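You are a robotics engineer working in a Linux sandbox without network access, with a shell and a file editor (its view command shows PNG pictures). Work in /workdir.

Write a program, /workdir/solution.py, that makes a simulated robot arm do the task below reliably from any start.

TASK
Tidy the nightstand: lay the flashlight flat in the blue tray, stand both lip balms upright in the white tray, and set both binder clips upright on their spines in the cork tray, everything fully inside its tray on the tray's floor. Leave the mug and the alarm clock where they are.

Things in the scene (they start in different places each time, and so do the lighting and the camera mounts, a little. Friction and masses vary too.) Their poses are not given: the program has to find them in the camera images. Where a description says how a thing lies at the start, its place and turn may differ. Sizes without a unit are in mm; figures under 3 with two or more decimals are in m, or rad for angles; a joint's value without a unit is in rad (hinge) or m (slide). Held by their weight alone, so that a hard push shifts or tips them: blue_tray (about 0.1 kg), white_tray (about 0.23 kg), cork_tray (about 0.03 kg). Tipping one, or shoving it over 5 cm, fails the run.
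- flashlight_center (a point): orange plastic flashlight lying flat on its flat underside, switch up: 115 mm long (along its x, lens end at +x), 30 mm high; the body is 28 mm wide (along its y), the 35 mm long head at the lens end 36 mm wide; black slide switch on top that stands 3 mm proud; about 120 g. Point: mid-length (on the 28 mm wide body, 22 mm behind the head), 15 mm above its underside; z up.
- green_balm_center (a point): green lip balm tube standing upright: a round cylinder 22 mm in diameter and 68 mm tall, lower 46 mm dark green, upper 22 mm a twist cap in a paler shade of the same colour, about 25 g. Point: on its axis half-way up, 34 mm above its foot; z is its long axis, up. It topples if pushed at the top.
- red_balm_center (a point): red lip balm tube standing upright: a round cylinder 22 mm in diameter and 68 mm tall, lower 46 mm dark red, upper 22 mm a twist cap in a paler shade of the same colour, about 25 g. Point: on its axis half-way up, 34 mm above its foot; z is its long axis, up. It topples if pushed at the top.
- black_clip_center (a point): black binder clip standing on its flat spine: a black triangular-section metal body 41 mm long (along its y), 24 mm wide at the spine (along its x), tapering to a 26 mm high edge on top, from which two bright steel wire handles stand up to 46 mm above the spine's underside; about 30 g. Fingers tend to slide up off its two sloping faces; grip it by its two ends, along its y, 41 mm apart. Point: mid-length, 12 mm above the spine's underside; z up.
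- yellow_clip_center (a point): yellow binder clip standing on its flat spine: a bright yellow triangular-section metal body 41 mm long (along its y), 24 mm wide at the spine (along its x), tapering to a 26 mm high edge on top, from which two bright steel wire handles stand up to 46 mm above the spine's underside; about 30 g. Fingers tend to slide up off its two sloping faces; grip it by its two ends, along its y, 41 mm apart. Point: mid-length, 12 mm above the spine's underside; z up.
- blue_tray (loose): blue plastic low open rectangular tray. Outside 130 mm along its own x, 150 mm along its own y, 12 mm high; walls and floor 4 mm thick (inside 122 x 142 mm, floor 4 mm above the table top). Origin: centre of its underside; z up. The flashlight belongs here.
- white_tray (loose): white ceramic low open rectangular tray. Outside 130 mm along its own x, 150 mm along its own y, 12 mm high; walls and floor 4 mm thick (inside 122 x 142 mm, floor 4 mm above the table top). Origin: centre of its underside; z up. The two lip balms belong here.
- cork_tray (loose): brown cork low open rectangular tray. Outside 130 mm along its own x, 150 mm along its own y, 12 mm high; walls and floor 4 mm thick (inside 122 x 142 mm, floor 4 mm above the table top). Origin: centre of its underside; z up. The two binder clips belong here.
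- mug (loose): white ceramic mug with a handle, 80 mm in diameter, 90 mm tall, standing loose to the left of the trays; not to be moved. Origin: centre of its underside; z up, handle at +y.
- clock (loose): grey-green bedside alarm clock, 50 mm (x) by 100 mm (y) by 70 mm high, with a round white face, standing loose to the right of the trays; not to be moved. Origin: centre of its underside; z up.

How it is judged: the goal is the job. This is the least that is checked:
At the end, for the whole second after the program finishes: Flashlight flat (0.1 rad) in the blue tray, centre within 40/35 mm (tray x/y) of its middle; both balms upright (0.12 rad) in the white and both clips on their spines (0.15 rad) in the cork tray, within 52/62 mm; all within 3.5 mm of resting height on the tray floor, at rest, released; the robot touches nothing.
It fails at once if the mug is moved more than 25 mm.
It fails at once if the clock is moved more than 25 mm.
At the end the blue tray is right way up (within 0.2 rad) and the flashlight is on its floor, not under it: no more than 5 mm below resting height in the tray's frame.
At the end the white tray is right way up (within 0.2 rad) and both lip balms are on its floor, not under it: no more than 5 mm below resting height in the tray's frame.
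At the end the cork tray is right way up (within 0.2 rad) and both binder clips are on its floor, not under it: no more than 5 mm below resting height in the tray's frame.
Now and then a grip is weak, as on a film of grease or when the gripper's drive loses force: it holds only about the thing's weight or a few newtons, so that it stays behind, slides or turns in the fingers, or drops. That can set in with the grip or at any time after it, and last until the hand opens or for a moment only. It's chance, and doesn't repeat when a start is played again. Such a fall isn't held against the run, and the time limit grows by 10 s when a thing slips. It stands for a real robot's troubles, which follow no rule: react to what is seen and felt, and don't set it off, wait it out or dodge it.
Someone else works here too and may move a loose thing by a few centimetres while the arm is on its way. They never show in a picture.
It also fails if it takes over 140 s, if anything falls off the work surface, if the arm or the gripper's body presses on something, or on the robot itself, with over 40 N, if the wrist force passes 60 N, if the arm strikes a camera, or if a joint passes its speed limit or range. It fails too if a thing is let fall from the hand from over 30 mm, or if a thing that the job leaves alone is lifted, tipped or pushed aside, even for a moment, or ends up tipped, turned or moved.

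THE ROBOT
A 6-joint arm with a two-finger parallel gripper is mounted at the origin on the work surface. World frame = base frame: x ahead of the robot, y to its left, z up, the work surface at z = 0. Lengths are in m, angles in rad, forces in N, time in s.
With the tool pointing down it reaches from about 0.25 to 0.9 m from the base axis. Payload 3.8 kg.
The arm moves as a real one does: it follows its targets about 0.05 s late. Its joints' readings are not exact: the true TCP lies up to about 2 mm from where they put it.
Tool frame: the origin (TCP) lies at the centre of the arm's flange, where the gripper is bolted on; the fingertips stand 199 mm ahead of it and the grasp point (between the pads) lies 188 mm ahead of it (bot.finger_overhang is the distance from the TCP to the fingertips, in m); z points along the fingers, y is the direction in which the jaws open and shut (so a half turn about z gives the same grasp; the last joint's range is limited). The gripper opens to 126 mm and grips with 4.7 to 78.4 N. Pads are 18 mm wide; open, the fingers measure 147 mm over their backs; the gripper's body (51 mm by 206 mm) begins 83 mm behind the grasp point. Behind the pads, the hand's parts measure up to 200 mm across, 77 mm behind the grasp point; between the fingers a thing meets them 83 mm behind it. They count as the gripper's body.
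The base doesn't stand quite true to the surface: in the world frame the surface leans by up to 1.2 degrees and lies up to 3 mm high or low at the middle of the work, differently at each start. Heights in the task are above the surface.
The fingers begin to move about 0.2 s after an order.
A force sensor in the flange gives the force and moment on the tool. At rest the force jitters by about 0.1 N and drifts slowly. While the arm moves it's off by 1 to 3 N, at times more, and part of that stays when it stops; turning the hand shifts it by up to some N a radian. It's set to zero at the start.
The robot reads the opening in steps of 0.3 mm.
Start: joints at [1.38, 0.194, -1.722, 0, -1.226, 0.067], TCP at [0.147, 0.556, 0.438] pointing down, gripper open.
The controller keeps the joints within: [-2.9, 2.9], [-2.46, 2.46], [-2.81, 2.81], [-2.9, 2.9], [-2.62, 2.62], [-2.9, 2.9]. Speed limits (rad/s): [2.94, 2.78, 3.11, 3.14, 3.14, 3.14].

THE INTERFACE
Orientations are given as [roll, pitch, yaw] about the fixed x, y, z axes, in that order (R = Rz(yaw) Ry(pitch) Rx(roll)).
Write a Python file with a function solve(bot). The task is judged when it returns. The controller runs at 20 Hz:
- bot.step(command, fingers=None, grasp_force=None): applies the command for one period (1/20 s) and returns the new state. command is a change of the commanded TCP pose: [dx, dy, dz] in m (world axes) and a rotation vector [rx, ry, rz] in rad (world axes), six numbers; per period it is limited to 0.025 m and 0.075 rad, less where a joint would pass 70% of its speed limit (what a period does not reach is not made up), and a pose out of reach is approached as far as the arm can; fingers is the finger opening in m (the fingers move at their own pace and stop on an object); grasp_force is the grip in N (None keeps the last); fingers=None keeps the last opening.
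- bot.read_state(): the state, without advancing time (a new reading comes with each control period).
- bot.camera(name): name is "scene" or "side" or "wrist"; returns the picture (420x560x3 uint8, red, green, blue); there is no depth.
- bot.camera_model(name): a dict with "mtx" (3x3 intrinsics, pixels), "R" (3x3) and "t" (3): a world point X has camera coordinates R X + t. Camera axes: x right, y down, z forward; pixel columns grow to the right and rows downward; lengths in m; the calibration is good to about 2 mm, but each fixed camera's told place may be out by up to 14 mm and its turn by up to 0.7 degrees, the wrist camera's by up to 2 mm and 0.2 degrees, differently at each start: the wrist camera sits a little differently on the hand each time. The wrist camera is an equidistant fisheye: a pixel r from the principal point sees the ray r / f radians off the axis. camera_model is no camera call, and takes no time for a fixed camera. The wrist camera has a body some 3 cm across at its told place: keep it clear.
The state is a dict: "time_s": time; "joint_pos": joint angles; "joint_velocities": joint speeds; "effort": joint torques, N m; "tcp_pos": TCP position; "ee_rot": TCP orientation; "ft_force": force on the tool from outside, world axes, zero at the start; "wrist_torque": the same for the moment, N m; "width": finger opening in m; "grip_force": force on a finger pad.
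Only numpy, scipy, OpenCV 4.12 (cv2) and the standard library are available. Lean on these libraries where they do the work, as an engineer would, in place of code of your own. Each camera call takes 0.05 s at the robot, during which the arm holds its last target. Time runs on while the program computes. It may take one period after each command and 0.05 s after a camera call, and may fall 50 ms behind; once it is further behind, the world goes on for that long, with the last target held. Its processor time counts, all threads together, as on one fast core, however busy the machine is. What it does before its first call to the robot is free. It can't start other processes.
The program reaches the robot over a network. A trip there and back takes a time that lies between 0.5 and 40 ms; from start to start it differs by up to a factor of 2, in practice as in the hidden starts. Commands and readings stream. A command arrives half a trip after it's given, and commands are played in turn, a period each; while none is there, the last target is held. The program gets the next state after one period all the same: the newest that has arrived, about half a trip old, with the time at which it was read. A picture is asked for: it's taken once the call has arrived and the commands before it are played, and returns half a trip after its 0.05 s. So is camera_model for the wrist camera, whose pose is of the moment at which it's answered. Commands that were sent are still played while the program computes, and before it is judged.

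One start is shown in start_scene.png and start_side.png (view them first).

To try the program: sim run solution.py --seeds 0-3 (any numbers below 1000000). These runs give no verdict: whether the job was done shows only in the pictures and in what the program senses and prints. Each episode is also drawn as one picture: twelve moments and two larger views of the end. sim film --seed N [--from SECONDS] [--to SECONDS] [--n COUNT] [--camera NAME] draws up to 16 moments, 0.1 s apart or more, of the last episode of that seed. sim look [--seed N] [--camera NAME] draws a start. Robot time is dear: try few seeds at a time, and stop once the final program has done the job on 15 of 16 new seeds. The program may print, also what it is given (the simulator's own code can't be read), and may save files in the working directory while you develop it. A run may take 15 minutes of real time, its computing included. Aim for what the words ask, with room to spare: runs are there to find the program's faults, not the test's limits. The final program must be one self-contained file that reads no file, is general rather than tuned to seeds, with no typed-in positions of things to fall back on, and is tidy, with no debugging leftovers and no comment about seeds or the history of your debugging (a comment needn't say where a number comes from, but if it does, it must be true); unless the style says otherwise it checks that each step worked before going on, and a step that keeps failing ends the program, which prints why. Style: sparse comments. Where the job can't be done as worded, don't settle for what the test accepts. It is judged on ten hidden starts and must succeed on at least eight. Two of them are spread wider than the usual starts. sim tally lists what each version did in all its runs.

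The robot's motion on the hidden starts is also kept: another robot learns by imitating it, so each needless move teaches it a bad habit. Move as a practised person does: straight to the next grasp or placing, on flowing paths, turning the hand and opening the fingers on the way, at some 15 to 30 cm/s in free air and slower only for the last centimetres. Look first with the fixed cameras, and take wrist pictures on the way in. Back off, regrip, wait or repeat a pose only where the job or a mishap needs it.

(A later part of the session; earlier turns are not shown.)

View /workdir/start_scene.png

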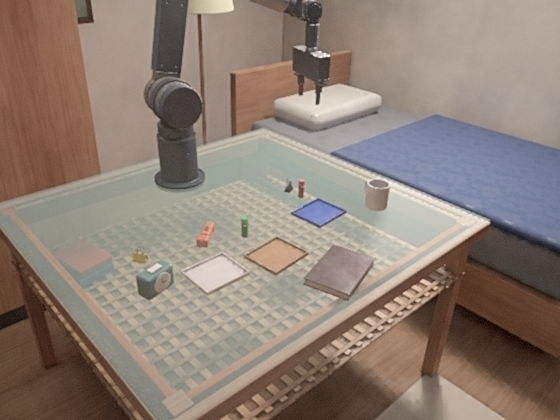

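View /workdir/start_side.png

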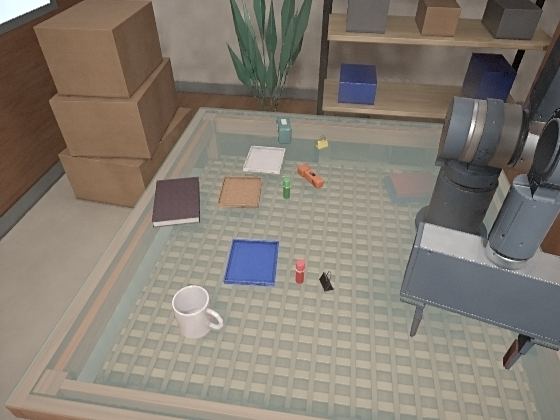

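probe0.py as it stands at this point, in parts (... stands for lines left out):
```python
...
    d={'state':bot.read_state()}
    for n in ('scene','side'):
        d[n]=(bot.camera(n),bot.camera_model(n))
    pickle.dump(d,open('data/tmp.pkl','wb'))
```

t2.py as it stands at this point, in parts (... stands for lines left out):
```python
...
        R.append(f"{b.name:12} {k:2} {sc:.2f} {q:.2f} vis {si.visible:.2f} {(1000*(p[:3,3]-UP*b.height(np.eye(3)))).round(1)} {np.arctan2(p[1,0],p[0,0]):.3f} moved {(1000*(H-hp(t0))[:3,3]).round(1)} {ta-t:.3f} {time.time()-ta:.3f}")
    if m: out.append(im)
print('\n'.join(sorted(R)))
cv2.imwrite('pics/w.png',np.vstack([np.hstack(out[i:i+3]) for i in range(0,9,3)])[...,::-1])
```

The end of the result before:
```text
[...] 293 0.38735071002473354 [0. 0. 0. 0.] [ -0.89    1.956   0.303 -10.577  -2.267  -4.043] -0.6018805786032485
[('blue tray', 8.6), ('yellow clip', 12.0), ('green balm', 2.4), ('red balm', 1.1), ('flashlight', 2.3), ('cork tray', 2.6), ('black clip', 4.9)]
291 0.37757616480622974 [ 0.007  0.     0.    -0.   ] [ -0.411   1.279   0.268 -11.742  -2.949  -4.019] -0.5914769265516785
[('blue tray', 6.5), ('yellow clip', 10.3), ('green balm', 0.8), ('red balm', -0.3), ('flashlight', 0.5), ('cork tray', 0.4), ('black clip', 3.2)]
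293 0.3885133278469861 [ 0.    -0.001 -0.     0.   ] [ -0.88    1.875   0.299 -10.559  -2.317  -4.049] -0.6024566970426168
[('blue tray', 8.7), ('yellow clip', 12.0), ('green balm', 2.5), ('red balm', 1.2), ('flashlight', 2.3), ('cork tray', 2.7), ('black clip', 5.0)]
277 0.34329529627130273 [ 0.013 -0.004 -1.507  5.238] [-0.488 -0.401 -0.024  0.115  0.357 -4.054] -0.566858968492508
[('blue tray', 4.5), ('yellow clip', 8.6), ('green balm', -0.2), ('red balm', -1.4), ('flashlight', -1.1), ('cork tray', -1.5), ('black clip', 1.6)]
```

```bash
cd /workdir; python3 - <<'E'
s=open('vision.py').read()
def rep(a,b):
    global s
    assert a in s,a
    s=s.replace(a,b)
rep('''    boxes = [((0.0255, 0.103, 0.0555), (0, 0, -0.1325))]
''','''    boxes = [((0.0255, 0.103, 0.0525), (0, 0, -0.1355)), ((0.02, 0.1, 0.003), (0, 0, -0.08))]
''')
a=s.index("class Body:"); b=s.index("# ---------------------------------------------------------------- vision")
s=s[:a]+'''class Body:
    """A rigid body: convex parts that form its outline, and extra ones only to keep clear of."""

    cell = 0.004
    yaws = np.arange(12) * np.pi / 12

    def __init__(self, name, colour, parts, extra=()):
        self.name, self.colour, self.parts = name, colour, parts
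        self.hull = np.vstack([*parts, *extra])
        self.size = np.ptp(np.vstack(parts), axis=0)
        self.radius = norm(self.size) / 2
        self.cloud = edge_points([*parts, *extra])
        self.pose = None
        self.seen = False
        self.levels = []

    @property
    def pos(self):
        return self.pose[:3, 3]

    @property
    def rot(self):
        return self.pose[:3, :3]

    def height(self, rot):
        return -(self.hull @ rot[2]).min()

    def match(self, features):
        return np.clip(COLOURS[self.colour](features), -1, 1).astype(np.float32)

    def standing(self):
        return list(turn(2, self.yaws))

    def twins(self, pose):
        """Poses whose outline is easily mistaken for this one's."""
        return []


class Tray(Body):
    cell = 0.005
    yaws = np.arange(18) * np.pi / 18

    def __init__(self, colour):
        super().__init__(colour + " tray", colour, [box((0.065, 0.075, 0.006))],
                         [box((*TRAY_INSIDE, 0.006))])

    def margin(self, points):
        return (TRAY_INSIDE - abs((points - self.pos) @ self.rot)[..., :2]).min()

    def twins(self, pose):
        return [pose @ frame(turn(2, np.pi / 2), 0)]


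class Thing(Body):
    cell = 0.002
    force = 18.0

    def __init__(self, name, colour, tray, parts, extra=()):
        super().__init__(name, colour, parts, extra)
        self.tray = tray
        self.upset = False
        self.tries = 0

    @property
    def lean(self):
        return np.arccos(np.clip(self.pose[2, 2], -1, 1))

    def in_place(self):
        return self.seen and self.lean < 0.1 and self.tray.margin(apply(self.pose, self.hull)) > 0.001

    def jaws(self):
        """Hand yaws, up to a half turn, that can grip it as it lies, and its width for them."""
        axis = 1 if abs(self.pose[2, 1]) < 0.7 else 0
        return [np.arctan2(self.pose[0, axis], -self.pose[1, axis])], self.widths[axis]

    def resolve(self, view, pose):
        """Tell apart the poses that share one outline."""
        return pose


class Flashlight(Thing):
    cell = 0.003
    force = 32.0
    widths = (0.115, 0.028)
    grip_point = (0.004, 0, 0.003)
    berths = [((0, 0), np.pi / 2), ((0, 0), -np.pi / 2)]

    def __init__(self, tray):
        super().__init__("flashlight", "orange", tray,
                         [box((0.04, 0.014, 0.015), (-0.0175, 0, 0), 0.003),
                          box((0.0175, 0.018, 0.015), (0.04, 0, 0), 0.003)])

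    def twins(self, pose):
        return [pose @ frame(turn(2, np.pi), 0)]

    def fallen(self):
        return [list(turn(2, self.yaws) @ turn(1, np.pi / 2))]


class Balm(Thing):
    grip_point = (0, 0, 0.008)
    berths = list(product([(0, 0.031), (0, -0.031), (0.028, 0), (-0.028, 0)], np.arange(24) * np.pi / 12))

    def __init__(self, colour, tray):
        super().__init__(colour + " balm", colour, tray, [cylinder(0.011, 0.034)])

    def standing(self):
        return [np.eye(3)]

    def fallen(self):
        return [list(turn(2, self.yaws) @ turn(1, np.pi / 2))]

    def jaws(self):
        return (self.yaws if self.lean < 0.2 else [np.arctan2(self.pose[1, 2], self.pose[0, 2])]), 0.022


class Clip(Thing):
    widths = (0.02, 0.041)
    grip_point = (0, 0, 0.005)
    berths = [((side * 0.027 * np.cos(a), side * 0.03 * np.sin(a)), a)
              for side in (-1, 1) for a in np.arange(4) * np.pi / 2]

    def __init__(self, colour, tray):
        wedge = np.array([(sx * x, sy * 0.0205, z) for sx in (-1, 1) for sy in (-1, 1)
                          for x, z in ((0.012, -0.012), (0.0025, 0.015))])
        super().__init__(colour + " clip", colour, tray, [wedge],
                         [box((0.006, 0.011, 0.01), (0, 0, 0.024))])

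    def fallen(self):
        return [list(turn(2, self.yaws) @ turn(1, tip)) for tip in (-1.75, 1.75)]


'''+s[b:]
rep('''def hand_boxes(''','''def edge_points(solids):
    points = list(solids)
    for solid in solids:
        i, j = np.triu_indices(len(solid), 1)
        edges = (abs(solid[i] - solid[j]) > 1e-6).sum(1) == 1
        points.append(np.linspace(solid[i[edges]], solid[j[edges]], 20).reshape(-1, 3))
    points = np.vstack(points)
    return points[np.unique(np.round(points / 0.008), axis=0, return_index=True)[1]]


def hand_boxes(''')
rep("np.ptp(body.hull[:, :2], axis=0).prod()","body.size[:2].prod()")
rep("(pixels + offset[:, None] * normals)","(pixels + (offset[:, None] - EDGE_BIAS) * normals)")
rep("LOG_LEVELS =","EDGE_BIAS = 0.4\nLOG_LEVELS =")
a=s.index("def adjust(")
s=s[:a]+'''def adjust(sighting, pose, prior, stiffness, scale=1.0):
    """Robust Gauss-Newton fit of a pose to edges, held towards a prior in shift and turn."""
    for _ in range(3):
        away = np.append(pose[:3, 3] - prior[:3, 3], cv2.Rodrigues(pose[:3, :3] @ prior[:3, :3].T)[0])
        points = apply(pose, sighting.points)
        errors = sighting.errors(points + 1e-5 * np.eye(4, 3, -1)[:, None])
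        shift = (errors[1:] - errors[0]).T / 1e-5
        jacobian = np.hstack([shift, np.cross(points - pose[:3, 3], shift)])
        weighted = jacobian.T * (0.25 / (scale ** 2 + errors[0] ** 2))
        step = -np.linalg.solve(stiffness + weighted @ jacobian, stiffness @ away + weighted @ errors[0])
        pose = frame(cv2.Rodrigues(step[3:])[0] @ pose[:3, :3], pose[:3, 3] + step[:3])
    return pose


def tolerance(shift, rotation, axes=np.eye(3)):
    both = np.kron(np.eye(2), axes)
    return both / np.square([*shift, *rotation]) @ both.T


SEATED = tolerance((0.02, 0.02, 1e-4), (1e-4, 1e-4, 0.3))
LEVEL = tolerance((0.02, 0.02, 0.005), (1e-4, 1e-4, 0.3))
ASKEW = tolerance((0.02, 0.02, 0.004), (0.1, 0.1, 0.3))

Fit = namedtuple("Fit", "quality pose sighting")


def fit(view, body, prior, stiffness):
    pose = prior
    for reach, scale in ((10, 3.0), (5, 1.5), (3, 1.0)):
        sighting = Sighting(view, body, pose, reach)
        pose = adjust(sighting, pose, prior, stiffness, scale)
    return Fit(sighting.agreement(pose), pose, sighting)


# ---------------------------------------------------------------- world model

class World:
    def __init__(self):
        blue, white, cork = self.trays = [Tray("blue"), Tray("white"), Tray("cork")]
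        self.things = [Flashlight(blue), Balm("green", white), Balm("red", white),
                       Clip("black", cork), Clip("yellow", cork)]
        # The extra solids cover the handle and the fixed cameras' error.
        self.mug = Body("mug", "glaze", [cylinder(0.04, 0.045)],
                        [cylinder(0.056, 0.045), cylinder(0.078, 0.03)])
        self.mug.yaws = [0.0]
        self.clock = Body("clock", "teal", [box((0.025, 0.05, 0.035))], [box((0.04, 0.065, 0.035))])
        self.bodies = [*self.trays, *self.things, self.mug, self.clock]
        self.plane = np.zeros(3)
        self.view_errors = np.zeros((2, 2))

    def ground(self, pos):
        return self.plane[0] + (pos[..., :2] - WORK_MIDDLE) @ self.plane[1:]

    def support(self, body, pos):
        point = np.append(pos[:2], 0)
        in_tray = body in self.things and any(tray.margin(point) > 0 for tray in self.trays)
        return self.ground(pos) + TRAY_FLOOR * in_tray

    def seat(self, body, pose):
        rot, pos = pose[:3, :3], pose[:3, 3]
        return frame(rot, (*pos[:2], self.support(body, pos) + body.height(rot)))

    def fit_plane(self):
        rows, values = list(np.diag([1 / 0.003, 1 / 0.012, 1 / 0.012])), [0, 0, 0]
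        for body in self.bodies:
            if body.levels:
                x, y, z = np.median(body.levels, axis=0)
                sigma = 0.0015 + 0.0015 / len(body.levels)
                rows.append(np.append(1, (x, y) - WORK_MIDDLE) / sigma)
                values.append(z / sigma)
        before = [self.ground(body.pos) for body in self.bodies]
        self.plane = np.linalg.lstsq(np.array(rows), values, rcond=None)[0]
        for body, level in zip(self.bodies, before):
            body.pose[2, 3] += self.ground(body.pos) - level

    def may_be_at(self, body, points):
        if body is self.mug:
            return points[..., 1] > max(tray.pos[1] for tray in self.trays) + 0.08
        if body is self.clock:
            return points[..., 1] < min(tray.pos[1] for tray in self.trays) - 0.08
        if isinstance(body, Flashlight) and not body.upset:
            return abs(points[..., :2] - self.trays[2].pos[:2]).max(-1) > 0.08
        return 1

    def spot(self, views, body):
        """Best (score, pose) in each view at the place the views support most, or None."""
        options = [[search(view, body, xy, 0.055, body.standing(), self.ground(xy))[0] for view in views]
                   for xy in likely_spots(views, body, lambda points: self.may_be_at(body, points))]
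        hits = max(options, key=lambda option: sum(score for score, _ in option), default=None)
        return hits if hits and max(score for score, _ in hits) > 0.2 else None

    def adopt(self, body, hits):
        k = np.argmax([trust * score for trust, (score, _) in zip(VIEW_TRUST, hits)])
        body.pose = hits[k][1].copy()
        body.pose[:2, 3] -= self.view_errors[k]
        body.seen = False

    def survey(self, views):
        found = {}
        for body in self.bodies:
            found[body] = self.spot(views, body)
            if found[body] is None:
                raise JobFailed(f"the {body.name} is not in the fixed cameras' pictures")
            self.adopt(body, found[body])
        gap = np.median([(a[1] - b[1])[:2, 3] for a, b in found.values()], axis=0)
        self.view_errors = np.array([gap * VIEW_TRUST[1], -gap * VIEW_TRUST[0]])
        for body, hits in found.items():
            self.adopt(body, hits)

    def fits_near(self, view, body, rots):
        score, pose = search(view, body, body.pos, 0.07, rots, self.support(body, body.pos))[0]
        if score < 0.2:
            return []
        fits = [fit(view, body, self.seat(body, start), LEVEL) for start in (pose, *body.twins(pose))]
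        return [f for f in fits if f.sighting.visible > 0.3]

    def track(self, view, body):
        """Update a body from a wrist picture; False if it is not near where it was."""
        upset = body in self.things and body.upset
        fits = [fit(view, body, body.pose, LEVEL)]
        if upset or not body.seen or fits[0].quality < 0.7:
            fits += self.fits_near(view, body, body.standing())
        if upset or body in self.things and max(f.quality for f in fits) < 0.65:
            for rots in body.fallen():
                fits += self.fits_near(view, body, rots)
        best = max(fits, key=lambda f: f.quality + 0.1 * abs(f.pose[:3, 0] @ body.rot[:, 0]))
        if best.quality < (0.55 if body in self.things else 0.4):
            return False
        pose = best.pose
        if best.quality > 0.75 and best.sighting.visible > 0.55 and not upset and pose[2, 2] > 0.99:
            excess = pose[2, 3] - self.seat(body, pose)[2, 3]
            body.levels.append((*pose[:2, 3], self.ground(pose[:3, 3]) + excess))
            self.fit_plane()
        body.pose = adjust(best.sighting, pose, self.seat(body, pose), SEATED, 1.5)
        body.seen = True
        return True

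    def update(self, view, target, held=None):
        """Track the target and its nearest neighbours in view."""
        others = [b for b in self.trays + self.things if b not in (target, held)]
        others.sort(key=lambda b: norm(b.pos - target.pos) - b.radius)
        for body in [b for b in others[:4] if Sighting(view, b, b.pose, 3).visible > 0.6][:2]:
            self.track(view, body)
        return self.track(view, target)

    def clearance(self, q, boxes, ignore):
        """Least distance from boxes fixed to the hand to the other bodies, for rows of q."""
        poses = hand_pose(q).astype(np.float32)
        cloud = np.vstack([apply(b.pose, b.cloud) for b in self.bodies if b is not ignore])
        cloud = cloud[cloud[:, 2] > self.ground(cloud) + 0.006].astype(np.float32)
        least = np.full(len(q), 0.03)
        for half, centre in boxes:
            centres = poses[:, :3, :3] @ np.float32(centre) + poses[:, :3, 3]
            extent = abs(poses[:, :3, :3]) @ half + 0.03
            near = cloud[((cloud > (centres - extent).min(0)) & (cloud < (centres + extent).max(0))).all(1)]
            if len(near):
                local = poses[:, :3, :3].transpose(0, 2, 1) @ (near.T - centres[:, :, None])
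                least = np.minimum(least, (abs(local) - np.float32(half)[:, None]).max(1).min(1))
        return least


# ---------------------------------------------------------------- motion

Goal = namedtuple("Goal", "q opening drop cost")


class Route:
    """Straight rise, arch over the obstacles and straight descent, with a speed profile."""

    RISEN, ABOVE, END = 10, 70, 110

    def __init__(self, start, rise, goal, clearance, creep=0.0):
        self.clearance, self.creep = clearance, creep
        self.at = self.speed = 0.0
        a, b = start + rise * RAISE, goal.q + goal.drop * RAISE
        u = np.linspace(0, 1, self.ABOVE - self.RISEN + 1)
        arch = a + np.outer((1 - np.cos(np.pi * u)) / 2, b - a)
        if max(abs(a[4]), abs(b[4])) > 0.3 and abs(b[3] - a[3]) > 0.5:
            # Turning with the hand near upright keeps the wrist off its singularity.
            arch[:, 3] = a[3] + (b[3] - a[3]) * smoothstep((u - 0.12) / 0.76)
            arch[:, 4] = a[4] * smoothstep(1 - 2 * u) + b[4] * smoothstep(2 * u - 1)
        arch[:, 2] += min(0.15 * norm(b[:2] - a[:2]), 0.035) * self.hump(len(u)) * (1 if rise else u)
        self.q = np.vstack([np.linspace(start, a, self.RISEN, endpoint=False), arch[:-1],
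                            np.linspace(b, goal.q, self.END - self.ABOVE + 1)])
        self.clear_from(self.RISEN)
        self.retime()

    @staticmethod
    def hump(count):
        return 1 - abs(np.linspace(-1, 1, count)) ** 2.5

    def clear_from(self, first):
        span = self.q[first:self.ABOVE + 1]
        probes = np.linspace(0, len(span) - 1, 21).astype(int)
        xy = span[probes, :2]
        for _ in range(10):
            gaps = self.clearance(span[probes])
            wanted = np.minimum(gaps[0] + 0.2 * norm(xy - xy[0]), gaps[-1] + 0.2 * norm(xy - xy[-1]))
            if (gaps > np.minimum(0.7 * wanted - 0.002, 0.02))[1:-1].all():
                break
            span[:, 2] += 0.012 * self.hump(len(span))

    def retarget(self, q, by):
        first = int(np.ceil(self.at))
        self.q[first:] += np.outer(smoothstep((np.arange(first, self.END + 1) - first) / max(by - first, 6)),
                                   q - self.q[-1])
        if first < self.ABOVE - 6:
            self.clear_from(first)
        self.retime()

    def retime(self):
        moves = np.diff(self.q, axis=0) * (1, 1, 1, TURN_RADIUS, 1.3 * TURN_RADIUS)
        swing = abs(np.diff(joint_angles(self.q), axis=0)).max(1)
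        lengths = np.maximum(norm(moves), swing * CRUISE / JOINT_SPEED) + 1e-9
        self.arc = np.append(0, np.cumsum(lengths))
        bend = norm(np.diff(moves / lengths[:, None], axis=0)) / np.maximum(lengths[1:], 0.001)
        limit = np.minimum(CRUISE, np.sqrt(ACCELERATION / (np.pad(bend, 1) + 1e-6)))
        left = np.maximum(self.arc[-1] - self.arc - self.creep, 0)
        limit = np.minimum(limit, (CREEP_SPEED if self.creep else 0.03) + 3.5 * left)
        reserve = limit ** 2 + 2 * ACCELERATION * self.arc
        self.limit = np.sqrt(np.minimum.accumulate(reserve[::-1])[::-1] - 2 * ACCELERATION * self.arc)

    def advance(self):
        index = np.arange(len(self.q))
        s = np.interp(self.at, index, self.arc)
        allowed = np.interp(s + 0.5 * self.speed * PERIOD, self.arc, self.limit)
        self.speed = min(self.speed + ACCELERATION * PERIOD, allowed)
        self.at = np.interp(s + self.speed * PERIOD, self.arc, index)
        return np.array([np.interp(self.at, index, column) for column in self.q.T])

    def first_sight(self, pos):
        """Index at which pos comes well into the wrist camera's view, or None on a short route."""
        poses = hand_pose(self.q)
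        x, y, z = np.einsum("nji,nj->in", poses[:, :3, :3], pos - self.q[:, :3])
        before = self.arc[self.ABOVE] - self.arc
        good = (x > -0.3 * z) & (x < 0.08) & (abs(y) < 0.09) & (before < 0.14) | (before < 0.055)
        index = np.argmax(good)
        return max(index, self.RISEN + 12) if before[self.RISEN] > 0.06 else None


class Arm:
    def __init__(self, bot):
        self.bot = bot
        self.state = bot.read_state()
        model = bot.camera_model("wrist")
        self.wrist_mtx = model["mtx"]
        self.target = self.hand()
        self.mount = np.linalg.inv(frame(model["R"], model["t"]) @ self.target)
        self.q = np.array([*self.target[:3, 3], self.state["ee_rot"][2], 0.0])
        self.velocity = np.zeros(5)
        self.opening, self.force = self.state["width"], Thing.force
        self.held_width = None
        self.loads = deque([0.0], maxlen=8)

    def hand(self):
        roll, pitch, yaw = self.state["ee_rot"]
        rot = turn(2, yaw) @ turn(1, pitch) @ turn(0, roll)
        return frame(rot, self.state["tcp_pos"] + GRASP_DEPTH * rot[:, 2])

    def boxes(self, opening):
        return [*hand_boxes(opening), ((0.02, 0.02, 0.02), self.mount[:3, 3])]

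    def step(self, q):
        target = hand_pose(q)
        shift = apply(target, -GRASP_DEPTH * UP) - apply(self.target, -GRASP_DEPTH * UP)
        spin = cv2.Rodrigues(target[:3, :3] @ self.target[:3, :3].T)[0]
        self.state = self.bot.step(np.append(shift, spin), self.opening, self.force)
        self.velocity, self.q, self.target = q - self.q, q, target
        self.loads.append(self.state["ft_force"][2])
        if self.held_width and self.state["width"] < 0.5 * self.held_width:
            self.held_width = None
            raise Mishap("it slipped out of the fingers")

    def wait(self, steps, until=lambda: False):
        for _ in range(steps):
            if until():
                return True
            self.step(self.q)
        return until()

    def brake(self):
        velocity = self.velocity
        count = int(norm(velocity * (1, 1, 1, TURN_RADIUS, TURN_RADIUS)) / (1.5 * ACCELERATION * PERIOD ** 2))
        for k in range(count, 0, -1):
            self.step(self.q + velocity * k / (count + 1))

    def follow(self, route, until):
        while route.at < until:
            self.step(route.advance())

    def descend(self, route):
        """Follow the route to its end; True if something stopped the hand before that."""
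        while route.at < Route.END:
            free = np.median(self.loads)
            self.step(route.advance())
            if self.loads[-1] - free > TOUCH_FORCE + 30 * route.speed:
                if self.loads[-1] - free < 3 * TOUCH_FORCE:
                    self.step(self.q)
                if self.loads[-1] - free > TOUCH_FORCE:
                    return True
        return False

    def wrist_view(self):
        before, start = self.hand(), self.state["time_s"]
        image = self.bot.camera("wrist")
        self.state = self.bot.read_state()
        after = self.hand()
        # The exposure is one period older than the state that follows it.
        share = np.clip(1 - PERIOD / max(self.state["time_s"] - start, PERIOD), 0, 1)
        spin = cv2.Rodrigues(after[:3, :3] @ before[:3, :3].T)[0]
        hand = frame(cv2.Rodrigues(share * spin)[0] @ before[:3, :3], (before + share * (after - before))[:3, 3])
        view = View(image, self.wrist_mtx, hand @ self.mount, fisheye=True)
        for half, centre in hand_boxes(self.state["width"]):
            view.hide(apply(hand, box(half, centre)), 4)
        view.balance()
        return view, hand

    def fixed_views(self):
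        views = []
        for name in ("side", "scene"):
            model = self.bot.camera_model(name)
            view = View(self.bot.camera(name), model["mtx"], np.linalg.inv(frame(model["R"], model["t"])),
                        fisheye=False)
            for half, centre in hand_boxes(self.state["width"]):
                view.hide(apply(self.hand(), box(np.add(half, 0.012), centre)), 5)
            links = arm_points(self.state["joint_pos"], self.hand())
            for a, b, radius in zip(links, links[1:], (0.1, 0.09, 0.07, 0.05)):
                view.hide(np.vstack([a + radius * CORNERS, b + radius * CORNERS]), 3)
            view.balance()
            views.append(view)
        self.state = self.bot.read_state()
        return views


# ---------------------------------------------------------------- the job

class Job:
    def __init__(self, bot):
        self.world = World()
        self.arm = Arm(bot)
        self.hold = None
        self.released = None
        self.rise = 0.0

    def run(self):
        world = self.world
        world.survey(self.arm.fixed_views())
        while True:
            todo = [thing for thing in world.things if not thing.in_place()]
            thing = self.choose(todo) if todo else None
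            try:
                if thing:
                    self.pick(thing)
                    self.place(thing)
                elif self.withdraw():
                    return
            except Mishap as mishap:
                self.recover(self.released or thing, mishap)

    def choose(self, todo):
        """First thing of the shortest round, fallen ones first and hemmed-in ones last."""
        first = {}
        for thing in todo:
            first[thing] = 0.3 * self.grasp(thing, None).cost - 5 * thing.upset

        def length(order):
            stops = [self.arm.q[:3]] + [pos for thing in order for pos in (thing.pos, thing.tray.pos)]
            return norm(np.diff(stops, axis=0)).sum() + first[order[0]]

        return min(permutations(todo), key=length)[0]

    def strain(self, q, boxes, thing):
        """Cost of hand poses for being near obstacles, the table or the joints' limits."""
        cost = 3 * np.maximum(1 - self.world.clearance(q, boxes, thing) / 0.016, 0) ** 2
        joints = joint_angles(q)
        cost += 30 * (np.maximum(JOINT_LOW - joints, 0) + np.maximum(joints - JOINT_HIGH, 0)).sum(1)
        camera = (hand_pose(q) @ self.arm.mount)[:, :3, 3]
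        return cost + 300 * np.maximum(0.075 - camera[:, 2], 0)

    def grasp(self, thing, near):
        """Best grasp of the thing as it lies, preferring little turning from the pose near."""
        yaws, width = thing.jaws()
        point = apply(thing.pose, thing.grip_point)
        rows, costs = [], []
        for yaw in np.add.outer(yaws, np.pi * np.arange(-2, 2)).ravel():
            twist = abs(yaw - np.arctan2(point[1], point[0]))
            if twist < 2.8:
                rows.append((*point, yaw, 0.0))
                costs.append(0.15 * twist ** 2)
        q = np.array(rows)
        costs = 0 if near is None else costs + 0.6 * abs(q[:, 3:] - near[3:]).sum(1)
        top = apply(thing.pose, thing.hull)[:, 2].max()
        best = None
        for gap, lift, price in GRIP_COMPROMISES:
            if best and best.cost <= np.min(costs) + price:
                break
            opening = min(width + 2 * gap, FULL_OPENING)
            total = costs + price + self.strain(q + lift * RAISE, self.arm.boxes(opening), thing)
            if not best or total.min() < best.cost:
                chosen = q[np.argmin(total)] + lift * RAISE
                best = Goal(chosen, opening, top + 0.022 + TIP - chosen[2], total.min())
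        return best

    def held_box(self, thing):
        points = apply(self.hold, thing.hull)
        return np.ptp(points, axis=0) / 2, (points.max(0) + points.min(0)) / 2

    def berth(self, thing, near):
        """Best hand pose to stand the held thing in its tray, ending a little below contact."""
        tray = thing.tray
        pitch = np.clip(np.arctan2(-self.hold[0, 2], -self.hold[2, 2]), -MAX_PITCH, MAX_PITCH)
        carried = hand_pose((0, 0, 0, 0, pitch)) @ self.hold
        heading = np.arctan2(tray.pose[1, 0], tray.pose[0, 0]) - np.arctan2(carried[1, 0], carried[0, 0])
        z = self.world.ground(tray.pos) + TRAY_FLOOR + thing.height(carried[:3, :3])
        rows = []
        for spot, angle in thing.berths:
            x, y, _ = apply(tray.pose, (*spot, 0))
            bearing = np.arctan2(y, x)
            yaw = bearing + (heading + angle - bearing + np.pi) % (2 * np.pi) - np.pi
            rows.append((*((x, y, z) - turn(2, yaw) @ carried[:3, 3]), yaw, pitch))
        q = np.array(rows)
        opening = min(self.arm.held_width + 0.02, FULL_OPENING)
        cost = self.strain(q, [*self.arm.boxes(opening), self.held_box(thing)], thing)
        cost += 0.6 * abs(q[:, 3] - near[3]) + 0.1 * (q[:, 3] - bearing) ** 2 + 5 * norm(q[:, :2] - near[:2])
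        for mate in self.world.things:
            if mate is not thing:
                cost += 40 * np.maximum(0.06 - norm(q[:, :2] - mate.pos[:2]), 0)
        return Goal(q[np.argmin(cost)] - OVERTRAVEL * RAISE, opening, OVERTRAVEL + 0.028, cost.min())

    def approach(self, thing, aim, look, creep=0.0):
        """Travel to above the goal, re-aiming from wrist pictures; return the rest of the route."""
        arm = self.arm
        goal = aim(thing, arm.q)

        def clearance(q):
            held = [] if self.hold is None else [self.held_box(thing)]
            return self.world.clearance(q, arm.boxes(goal.opening) + held, thing if held else None)

        for _ in range(4):
            route = Route(arm.q, self.rise, goal, clearance, creep)
            arm.follow(route, Route.RISEN)
            self.rise = 0.0
            self.check_released()
            if self.hold is None:
                arm.opening = goal.opening
            sight = route.first_sight(thing.pos if self.hold is None else thing.tray.pos)
            if sight:
                arm.follow(route, sight)
                look(thing)
                goal = aim(thing, goal.q)
                route.retarget(goal.q, Route.ABOVE)
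            arm.follow(route, Route.ABOVE - 1)
            if not look(thing):
                raise Mishap("it is not where it was")
            planned, goal = goal, aim(thing, goal.q)
            if norm((goal.q - planned.q) * (1, 1, 0.5, 0.04, 0.04)) < 0.008:
                route.retarget(goal.q, Route.ABOVE + 18)
                return route, goal
            arm.brake()
        raise Mishap("its goal keeps moving")

    def look_at_thing(self, thing):
        return self.world.update(self.arm.wrist_view()[0], thing)

    def look_at_tray(self, thing):
        view, hand = self.arm.wrist_view()
        self.measure_hold(view, hand, thing)
        for part in thing.parts:
            view.hide(apply(hand @ self.hold, part), 5)
        return self.world.update(view, thing.tray, held=thing) or thing.tray.seen

    def measure_hold(self, view, hand, thing):
        loose = tolerance((0.005, 0.003, 0.005), (0.02, 0.3, 0.02), hand[:3, :3])
        return fit(view, thing, hand @ self.hold, loose)

    def pick(self, thing):
        arm = self.arm
        route, goal = self.approach(thing, self.grasp, self.look_at_thing)
        arm.opening = goal.opening
        if arm.descend(route):
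            if arm.hand()[2, 3] > goal.q[2] + 0.009:
                raise Mishap("the fingers met something on the way down")
            arm.step(np.array([*arm.q[:2], arm.hand()[2, 3] + 0.002, *arm.q[3:]]))
        width = thing.jaws()[1]
        arm.opening, arm.force = 0.0, thing.force
        arm.wait(30, lambda: arm.state["grip_force"] > 0.6 * thing.force or arm.state["width"] < 0.5 * width)
        if abs(arm.state["width"] - width) > 0.005:
            raise Mishap(f"the fingers closed to {1000 * arm.state['width']:.0f} mm")
        arm.held_width = arm.state["width"]
        self.hold = self.squared(np.linalg.inv(frame(arm.target[:3, :3], arm.hand()[:3, 3])) @ thing.pose)
        self.rise = 0.02

    @staticmethod
    def squared(hold):
        hold = hold.copy()
        hold[1, 3] = 0
        return hold

    def place(self, thing):
        arm = self.arm
        route, goal = self.approach(thing, self.berth, self.look_at_tray, OVERTRAVEL + 0.004)
        arm.descend(route)
        thing.pose = self.world.seat(thing, arm.target @ self.hold)
        width, arm.held_width, self.hold = arm.held_width, None, None
        arm.opening = goal.opening
        arm.step(arm.q + 0.001 * RAISE)
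        if not arm.wait(20, lambda: arm.state["width"] > width + 0.6 * (goal.opening - width)):
            raise JobFailed("the fingers do not open")
        self.released = thing
        self.rise = apply(thing.pose, thing.hull)[:, 2].max() + 0.015 + TIP - arm.q[2]

    def check_released(self):
        thing = self.released
        if thing and not (self.look_at_thing(thing) and thing.in_place()):
            raise Mishap("it does not stand right in its tray")
        self.released = None

    def lift_to(self, z):
        q = self.arm.q
        goal = Goal(np.array([*q[:2], max(z, q[2] + self.rise), q[3], 0.0]), None, 0.0, 0.0)
        self.arm.follow(Route(q, self.rise, goal, lambda rows: np.ones(len(rows))), Route.END)
        self.rise = 0.0

    def withdraw(self):
        self.lift_to(LOOK_HEIGHT)
        self.check_released()
        return all(thing.in_place() for thing in self.world.things)

    def recover(self, thing, mishap):
        raise JobFailed(f"{thing.name}: {mishap}")


def solve(bot):
    try:
        Job(bot).run()
        print("Done: everything was seen in its tray.")
    except JobFailed as failure:
        print("Stopped:", failure)
'''
rep("from itertools","from collections import deque, namedtuple\nfrom itertools")
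rep('''class JobFailed(Exception):
    pass
''','''class JobFailed(Exception):
    """The job cannot go on."""


class Mishap(Exception):
    """A step went wrong and can be tried again."""
''')
rep('''repeat=3)))
''','''repeat=3)))
RAISE = np.array([0.0, 0.0, 1.0, 0.0, 0.0])

VIEW_TRUST = (0.7, 0.3)
CRUISE, CREEP_SPEED, ACCELERATION = 0.28, 0.02, 0.9
TURN_RADIUS, JOINT_SPEED = 0.2, 1.7
JOINT_LOW = np.array([-2.6, -1.0, -2.6, -1.7, -2.2, -2.6])
JOINT_HIGH = np.array([2.6, 1.6, -0.5, 1.7, -0.4, 2.6])
MAX_PITCH = 1.15
FULL_OPENING = 0.126
TOUCH_FORCE = 2.0
OVERTRAVEL = 0.01
LOOK_HEIGHT = 0.14
# (gap beside each pad, extra grip height, cost) for grasps in tight places
GRIP_COMPROMISES = [(0.011, 0, 0), (0.008, 0, 0.4), (0.011, 0.004, 0.6), (0.008, 0.004, 1.0),
                    (0.005, 0, 1.3), (0.009, 0.008, 1.5)]
''')
open('solution.py','w').write(s)
E
cat > harness.py <<'E'

# ---- development harness
import pickle as _pk, time as _tm
_L=[]; _V=[]; _S=[]; _J=[]
np.set_printoptions(precision=3,suppress=True,linewidth=200)
def _t(): return _J[0].arm.state['time_s']
def _wrap(cls,name,after):
    f=getattr(cls,name)
    def g(self,*a,**k):
        t=_tm.process_time(); r=f(self,*a,**k); after(self,a,r,_tm.process_time()-t); return r
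    setattr(cls,name,g)
def _view(self,a,r,dt): self.rec=dict(im=a[0],mtx=a[1],pose=a[2],fish=self.fisheye,draw=[],t=_t(),width=_J[0].arm.state['width']); _V.append(self.rec)
_wrap(View,'__init__',_view); _wrap(Job,'__init__',lambda s,a,r,dt:_J.append(s))
_tr=World.track
def _track(self,view,b):
    p=b.pose.copy(); n=len(b.levels); t=_tm.process_time(); r=_tr(self,view,b); dt=_tm.process_time()-t
    view.rec['draw'].append((b.name,b.pose.copy(),r,p)); _L.append(('track',_t(),view,b,p,b.pose.copy(),r,b.levels[n:],dt,len(_V)-1)); return r
World.track=_track
def _log(x): _L.append(('txt',_t(),x))
_wrap(Arm,'descend',lambda s,a,r,dt:_log(f"DESCEND touch={r} hand-goal {1000*(s.hand()[:3,3]-a[0].q[-1,:3])} loads {np.array(s.loads).round(1)} q {s.q} plane {1000*_J[0].world.plane}"))
_wrap(Job,'pick',lambda s,a,r,dt:_log(f"PICKED {a[0].name} w {s.arm.state['width']:.4f} f {s.arm.state['grip_force']:.1f}"))
_wrap(Job,'approach',lambda s,a,r,dt:_log(f"GOAL {r[1].q} open {r[1].opening:.3f} cost {r[1].cost:.2f}"))
_mh=Job.measure_hold
def _hold(s,view,hand,th):
    h0=s.hold.copy(); r=_mh(s,view,hand,th); _L.append(('hold',_t(),view,th,hand,h0,s.hold.copy(),view.clear.copy(),len(_V)-1)); view.rec['draw'].append((th.name,hand@s.hold,True,hand@h0)); return r
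Job.measure_hold=_hold
_wrap(Arm,'step',lambda s,a,r,dt:_S.append((s.state,s.q,s.opening)))
_print=print
def print(*a): _log('>>> '+' '.join(map(str,a)))
_solve=solve
def solve(bot):
    try: _solve(bot)
    finally:
        out=[]
        for e in _L:
            if e[0]=='txt': out.append('%6.2f %s'%e[1:])
            elif e[0]=='hold':
                _,t,v,b,hand,h0,h1,cl,k=e; c2=v.clear; v.clear=cl
                f=fit(v,b,hand@h0,tolerance((0.005,0.003,0.005),(0.02,0.3,0.02),hand[:3,:3])); v.clear=c2; m=np.linalg.inv(hand)@f.pose
                d=lambda m:f"{(1000*(m-h0)[:3,3]).round(1)} {cv2.Rodrigues(m[:3,:3]@h0[:3,:3].T)[0].ravel().round(2)}"
                out.append(f"{t:6.2f}   v{k} hold {b.name} q {f.quality:.2f} vis {f.sighting.visible:.2f} {d(m)} adopted {d(h1)}")
            else:
                _,t,v,b,p,q,r,lv,dt,k=e; s=Sighting(v,b,q,3)
                out.append(f"{t:6.2f}   v{k} {b.name:11} {r} q {s.agreement(q):.2f} vis {s.visible:.2f} at {(1000*q[:3,3]).round()} d {(1000*(q-p)[:2,3]).round(1)} yaw {np.arctan2(q[0,1],-q[1,1]):.2f} up {q[2,2]:.2f} lv {[round(1000*float(l[2]),1) for l in lv]} {1000*dt:.0f}ms")
        w=_J[0].world
        out.append('END '+' '.join(f"{t.name}:{1000*t.tray.margin(apply(t.pose,t.hull)):.0f}" for t in w.things if t.pose is not None))
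        open('data/tmp.log','w').write('\n'.join(out)+'\n'); _pk.dump((_V,_S),open('data/tmp.pkl','wb'))
        _print('\n'.join(o for o in out if '>>>' in o or o[:3]=='END'))
E
cat > go.sh <<'E'
#!/bin/bash
cat solution.py harness.py $EXTRA > dev.py
for s in "$@"; do sim run dev.py --seeds $s | grep -v -E "^1 run|printed:" | sed 's/(forces.*limit)//'; mv data/tmp.log data/r$s.log; mv data/tmp.pkl data/r$s.pkl; done
E
cat > show.py <<'E'
from solution import *
import pickle,sys
V,S=pickle.load(open(f'data/r{sys.argv[1]}.pkl','rb')); B={b.name:b for b in World().bodies}; out=[]
for k in map(int,sys.argv[2:]):
    r=V[k]; v=View(r['im'],r['mtx'],r['pose'],r['fish']); im=r['im'].copy()
    for n,p,ok,_ in r['draw']:
        for x in v.project(apply(p,outline(v,B[n],p,40)[0])): cv2.circle(im,tuple(np.round(x).astype(int).tolist()),1,(0,255,255) if ok else (255,0,0),-1)
    cv2.putText(im,f"v{k} {r['t']:.1f}",(5,410),0,.6,(255,255,0),2); out.append(im)
while len(out)%3: out.append(0*im)
cv2.imwrite('pics/w.png',np.vstack([np.hstack(out[i:i+3]) for i in range(0,len(out),3)])[...,::-1])
E
chmod +x go.sh; time ./go.sh 0; cat data/r0.log
```

```text
seed 0: ran (33.62 s, 0.28 s of it while the program computed)
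  peaks : {'wrist_N': 33.7, 'joint_speed': 0.37}
     32.18 >>> Done: everything was seen in its tray.
    END flashlight:11 green balm:19 red balm:21 black clip:30 yellow clip:27
seed 0 drawn, picture: /workdir/pics/film_27_0.png
  1.70   v2 yellow clip True q 0.98 vis 1.00 at [357. 353.  12.] d [ 13.7 -13.7] yaw -0.71 up 1.00 lv [0.1] 20ms
  2.12   v3 yellow clip True q 0.95 vis 1.00 at [357. 355.  14.] d [0.5 1.8] yaw -0.72 up 1.00 lv [4.6] 8ms
  2.12 GOAL [0.357 0.355 0.019 2.426 0.   ] open 0.063 cost 0.41
  2.77 DESCEND touch=False hand-goal [0.51  0.51  3.041] loads [-0.7 -0.6 -0.6 -0.  -0.2 -0.2 -0.6 -0.5] q [0.357 0.355 0.019 2.426 0.   ] plane [ 0.565 -1.749  3.201]
  3.17 PICKED yellow clip w 0.0406 f 18.0
  4.68   v4 hold yellow clip q 0.84 vis 0.59 [ 0.6  1.5 -0.7] [ 0.   -0.04 -0.  ] adopted [0. 0. 0.] [0. 0. 0.]
  4.68   v4 cork tray   False q 0.00 vis 0.38 at [612. 148.   7.] d [0. 0.] yaw -3.14 up 1.00 lv [] 18ms
  5.05   v5 hold yellow clip q 0.89 vis 0.59 [ 0.5  1.5 -0.8] [ 0.   -0.03 -0.  ] adopted [0. 0. 0.] [0. 0. 0.]
  5.05   v5 cork tray   True q 0.71 vis 0.48 at [622. 135.   7.] d [ 10.4 -13.7] yaw -1.51 up 1.00 lv [] 29ms
  5.47   v6 hold yellow clip q 0.92 vis 0.59 [ 0.5  1.5 -0.8] [ 0.   -0.03 -0.  ] adopted [0. 0. 0.] [0. 0. 0.]
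  5.47   v6 cork tray   True q 1.00 vis 0.45 at [633. 126.   7.] d [10.1 -9.3] yaw -3.07 up 1.00 lv [] 31ms
  5.78   v7 hold yellow clip q 0.95 vis 0.59 [ 0.5  1.5 -0.8] [ 0.   -0.02 -0.  ] adopted [0. 0. 0.] [0. 0. 0.]
  5.78   v7 cork tray   True q 0.91 vis 0.50 at [632. 126.   7.] d [-0.4  0.3] yaw -3.09 up 1.00 lv [] 4ms
  5.78 GOAL [ 0.63   0.156  0.013  1.624 -0.   ] open 0.061 cost 0.23
  6.63 DESCEND touch=True hand-goal [ 0.417 -0.077  8.687] loads [-0.6 -0.2 -0.1 -0.1  0.  -0.  -0.2 10.9] q [ 0.63   0.156  0.019  1.624 -0.   ] plane [ 0.565 -1.749  3.201]
  7.45   v8 yellow clip True q 0.95 vis 1.00 at [632. 156.  17.] d [1.6 0.4] yaw -1.52 up 1.00 lv [1.6] 3ms
  8.36   v9 flashlight  True q 0.94 vis 1.00 at [440.  64.  14.] d [ 16.  -15.9] yaw -3.02 up 1.00 lv [-3.0] 25ms
  8.36   v9 cork tray   True q 0.80 vis 0.88 at [635. 128.   2.] d [2.9 2.1] yaw -3.09 up 1.00 lv [-7.8] 8ms
  8.36   v9 green balm  False q 0.00 vis 0.00 at [459. -16.  32.] d [0. 0.] yaw 3.14 up 1.00 lv [] 16ms
  8.72   v10 flashlight  True q 0.96 vis 1.00 at [439.  63.  13.] d [-1.  -0.9] yaw -3.02 up 1.00 lv [-2.3] 4ms
  8.72   v10 green balm  True q 0.89 vis 1.00 at [473. -37.  32.] d [ 14.3 -21.3] yaw -3.14 up 1.00 lv [-2.1] 9ms
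  9.24   v11 flashlight  True q 0.88 vis 1.00 at [438.  64.  13.] d [-1.3  0.8] yaw -3.02 up 1.00 lv [-4.0] 9ms
  9.24   v11 green balm  True q 0.92 vis 1.00 at [472. -36.  32.] d [-1.2  1. ] yaw 3.12 up 1.00 lv [-0.6] 4ms
  9.24 GOAL [ 0.472 -0.036  0.04   1.571  0.   ] open 0.044 cost 0.41
  9.84 DESCEND touch=False hand-goal [0.594 0.073 2.961] loads [-0.4 -1.2  0.1  0.  -0.3 -0.   0.1  0.6] q [ 0.472 -0.036  0.04   1.571  0.   ] plane [ -3.004 -11.152   3.413]
 10.24 PICKED green balm w 0.0215 f 18.0
 11.06   v12 hold green balm q 1.00 vis 0.25 [0.8 1.3 0.3] [-0.   -0.02 -0.  ] adopted [0. 0. 0.] [0. 0. 0.]
 11.06   v12 flashlight  True q 0.94 vis 0.83 at [436.  65.  13.] d [-2.   1.1] yaw -3.02 up 1.00 lv [-5.0] 4ms
 11.06   v12 white tray  True q 0.86 vis 0.45 at [ 689. -135.    1.] d [ 23.5 -31.8] yaw -3.11 up 1.00 lv [] 20ms
 11.62   v13 hold green balm q 0.75 vis 0.22 [-0.2  1.3  0.1] [-0.   -0.02  0.  ] adopted [0. 0. 0.] [0. 0. 0.]
 11.62   v13 red balm    True q 0.94 vis 1.00 at [ 521. -136.   31.] d [ 10.3 -28.4] yaw -3.04 up 1.00 lv [-3.6] 15ms
 11.62   v13 white tray  True q 1.00 vis 0.64 at [ 687. -133.    2.] d [-2.8  2. ] yaw -3.10 up 1.00 lv [-1.9] 4ms
 11.62 GOAL [ 0.659 -0.134  0.033  1.633  0.   ] open 0.042 cost 0.35
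 12.43 DESCEND touch=True hand-goal [ 0.152  0.723 10.494] loads [-0.5 -0.3 -0.7 -0.1 -0.1 -0.  -0.1 16. ] q [ 0.659 -0.134  0.041  1.633  0.   ] plane [-2.68  -7.352  3.272]
 13.24   v14 red balm    True q 0.98 vis 1.00 at [ 522. -136.   31.] d [0.7 0.2] yaw -3.01 up 1.00 lv [-4.7] 8ms
 13.24   v14 green balm  True q 0.89 vis 1.00 at [ 660. -134.   34.] d [1.6 0.3] yaw 3.14 up 1.00 lv [-2.7] 4ms
 13.61   v15 white tray  True q 1.00 vis 0.77 at [ 687. -133.    1.] d [ 0.6 -0. ] yaw -3.11 up 1.00 lv [-5.0] 4ms
 13.61   v15 green balm  True q 0.80 vis 0.72 at [ 661. -134.   34.] d [0.5 0.5] yaw 3.08 up 1.00 lv [-5.9] 5ms
 13.61   v15 red balm    True q 0.94 vis 1.00 at [ 523. -136.   30.] d [0.8 0.2] yaw -3.07 up 1.00 lv [-5.7] 5ms
 14.12   v16 white tray  True q 0.83 vis 0.55 at [ 694. -133.    1.] d [6.7 0.1] yaw -3.11 up 1.00 lv [-10.0] 4ms
 14.12   v16 green balm  True q 0.97 vis 1.00 at [ 663. -134.   34.] d [2.4 0. ] yaw 3.11 up 1.00 lv [-4.8] 4ms
 14.12   v16 red balm    True q 0.97 vis 1.00 at [ 525. -135.   30.] d [2.6 0.2] yaw -3.04 up 1.00 lv [-2.8] 8ms
 14.12 GOAL [ 0.525 -0.135  0.038  1.571  0.   ] open 0.044 cost 0.50
 14.77 DESCEND touch=False hand-goal [ 0.424 -0.103  2.213] loads [-0.7 -0.1 -0.1 -0.1 -0.2  0.2  0.1  0.3] q [ 0.525 -0.135  0.038  1.571  0.   ] plane [-3.003 -6.027  4.87 ]
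 15.17 PICKED red balm w 0.0215 f 18.0
 16.03   v17 hold red balm q 0.94 vis 0.23 [-0.4  1.5 -0.1] [-0.    0.01  0.  ] adopted [0. 0. 0.] [0. 0. 0.]
 16.03   v17 green balm  True q 0.88 vis 0.94 at [ 660. -134.   33.] d [-3.3 -0.4] yaw 3.04 up 1.00 lv [-4.3] 4ms
 16.03   v17 white tray  True q 1.00 vis 0.72 at [ 686. -134.    1.] d [-7.7 -0.4] yaw -3.11 up 1.00 lv [-4.8] 4ms
 16.70   v18 hold red balm q 0.94 vis 0.23 [-0.3  1.3  0.3] [-0. -0. -0.] adopted [0. 0. 0.] [0. 0. 0.]
 16.70   v18 green balm  True q 0.86 vis 1.00 at [ 658. -135.   33.] d [-1.6 -1.1] yaw 3.02 up 1.00 lv [-3.9] 4ms
 16.70   v18 white tray  True q 0.42 vis 0.62 at [ 688. -133.    1.] d [2.  0.2] yaw -3.10 up 1.00 lv [-13.5] 4ms
 16.70 GOAL [ 0.716 -0.132  0.032  1.519  0.   ] open 0.042 cost 0.60
 17.50 DESCEND touch=True hand-goal [ 0.486  0.505 11.111] loads [-0.1 -0.4 -0.2 -0.2 -0.2 -0.1 -0.3 21. ] q [ 0.716 -0.132  0.04   1.519  0.   ] plane [-3.24  -7.153  5.252]
 18.32   v19 white tray  True q 0.42 vis 0.62 at [ 689. -133.    0.] d [1.1 0. ] yaw -3.10 up 1.00 lv [-15.9] 4ms
 18.32   v19 green balm  True q 0.86 vis 0.91 at [ 658. -135.   32.] d [-0.   0.2] yaw 3.03 up 1.00 lv [-5.4] 4ms
 18.32   v19 red balm    True q 0.89 vis 1.00 at [ 718. -132.   32.] d [ 2.1 -0.3] yaw -3.13 up 1.00 lv [-4.0] 4ms
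 19.83   v20 black clip  True q 0.96 vis 0.81 at [ 342. -259.    8.] d [  8.6 -27.3] yaw -1.97 up 1.00 lv [-5.7] 16ms
 20.30   v21 black clip  True q 0.98 vis 1.00 at [ 343. -258.    8.] d [1.1 0.5] yaw -1.98 up 1.00 lv [-3.9] 4ms
 20.30 GOAL [ 0.343 -0.258  0.013  1.162  0.   ] open 0.063 cost 0.50
 20.95 DESCEND touch=False hand-goal [ 0.723 -0.717  3.895] loads [-0.5 -0.6 -0.9 -0.3 -0.1  0.4 -0.7 -0. ] q [ 0.343 -0.258  0.013  1.162  0.   ] plane [-3.795 -7.984  7.335]
 21.35 PICKED black clip w 0.0406 f 18.0
 23.22   v22 hold black clip q 0.79 vis 0.59 [ 0.5  1.6 -1.4] [ 0.   -0.01 -0.01] adopted [0. 0. 0.] [0. 0. 0.]
 23.22   v22 yellow clip True q 0.95 vis 1.00 at [633. 159.  13.] d [1.1 2.9] yaw -1.52 up 1.00 lv [-0.2] 4ms
 23.22   v22 flashlight  True q 0.77 vis 1.00 at [434.  60.  13.] d [-2.1 -4.6] yaw -3.02 up 1.00 lv [-3.9] 8ms
 23.22   v22 cork tray   True q 0.74 vis 0.73 at [633. 125.   3.] d [-2.2 -2.8] yaw -3.10 up 1.00 lv [0.3] 8ms
 23.63   v23 hold black clip q 0.68 vis 0.59 [ 0.6  1.5 -0.8] [ 0.   -0.07 -0.01] adopted [0. 0. 0.] [0. 0. 0.]
 23.63   v23 yellow clip True q 0.95 vis 1.00 at [632. 158.  14.] d [-0.8 -1.5] yaw -1.50 up 1.00 lv [-0.2] 4ms
 23.63   v23 cork tray   True q 0.77 vis 0.73 at [631. 126.   5.] d [-1.4  0.9] yaw -3.10 up 1.00 lv [2.5] 8ms
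 23.63 GOAL [ 0.633  0.096  0.011  1.617 -0.   ] open 0.061 cost 0.23
 24.38 DESCEND touch=True hand-goal [ 0.209  0.984 10.888] loads [-0.8 -0.8 -0.4  0.1 -0.   0.1  0.3  8. ] q [ 0.633  0.096  0.019  1.617 -0.   ] plane [-2.791 -1.678 12.728]
 25.20   v24 cork tray   True q 0.90 vis 0.77 at [632. 126.   5.] d [ 0.9 -0.3] yaw -3.08 up 1.00 lv [1.5] 4ms
 25.20   v24 yellow clip True q 0.95 vis 1.00 at [632. 158.  16.] d [-0.2  0.1] yaw -1.51 up 1.00 lv [0.9] 8ms
 25.20   v24 black clip  True q 0.67 vis 1.00 at [634.  97.  15.] d [1.6 0.8] yaw -1.51 up 1.00 lv [] 12ms
 26.52   v25 flashlight  True q 0.81 vis 0.62 at [433.  62.  13.] d [-0.9  1.4] yaw -3.02 up 1.00 lv [-3.9] 8ms
 26.88   v26 flashlight  True q 0.89 vis 0.83 at [435.  62.  13.] d [2.3 0.5] yaw -3.02 up 1.00 lv [-4.9] 8ms
 26.88 GOAL [0.439 0.063 0.016 0.126 0.   ] open 0.050 cost 0.00
 27.43 DESCEND touch=False hand-goal [0.457 0.478 2.411] loads [ 0.3  0.  -0.  -0.9 -0.8 -0.7 -0.1  0.6] q [0.439 0.063 0.016 0.126 0.   ] plane [-2.632 -0.864 13.805]
 27.83 PICKED flashlight w 0.0278 f 31.9
 29.35   v27 hold flashlight q 0.98 vis 0.47 [-0.3  2.2 -0.8] [ 0.  -0.1  0. ] adopted [0. 0. 0.] [0. 0. 0.]
 29.35   v27 blue tray   True q 1.00 vis 0.69 at [529. 346.   9.] d [  9.5 -11.3] yaw 3.11 up 1.00 lv [4.6] 30ms
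 29.92   v28 hold flashlight q 1.00 vis 0.48 [-0.1  2.5  1.5] [-0.   -0.07  0.  ] adopted [0. 0. 0.] [0. 0. 0.]
 29.92   v28 blue tray   True q 1.00 vis 0.62 at [529. 346.   9.] d [ 0.6 -0.3] yaw 3.11 up 1.00 lv [5.1] 8ms
 29.92 GOAL [ 0.529  0.35   0.016  1.542 -0.   ] open 0.048 cost 0.10
 30.82 DESCEND touch=True hand-goal [-0.079  1.318  8.272] loads [-0.8 -0.4 -0.5 -0.3 -0.3 -0.5 -0.4  5.7] q [ 0.529  0.35   0.022  1.542 -0.   ] plane [-2.397 -1.735 16.27 ]
 32.18   v29 blue tray   True q 0.88 vis 0.78 at [529. 346.   9.] d [-0.5 -0.1] yaw 3.11 up 1.00 lv [4.6] 8ms
 32.18   v29 flashlight  True q 0.94 vis 1.00 at [530. 348.  22.] d [0.8 1.9] yaw -1.59 up 1.00 lv [-2.6] 8ms
 32.18 >>> Done: everything was seen in its tray.
END flashlight:11 green balm:19 red balm:21 black clip:30 yellow clip:27

real	0m52.642s
user	0m0.047s
sys	0m0.029s
```

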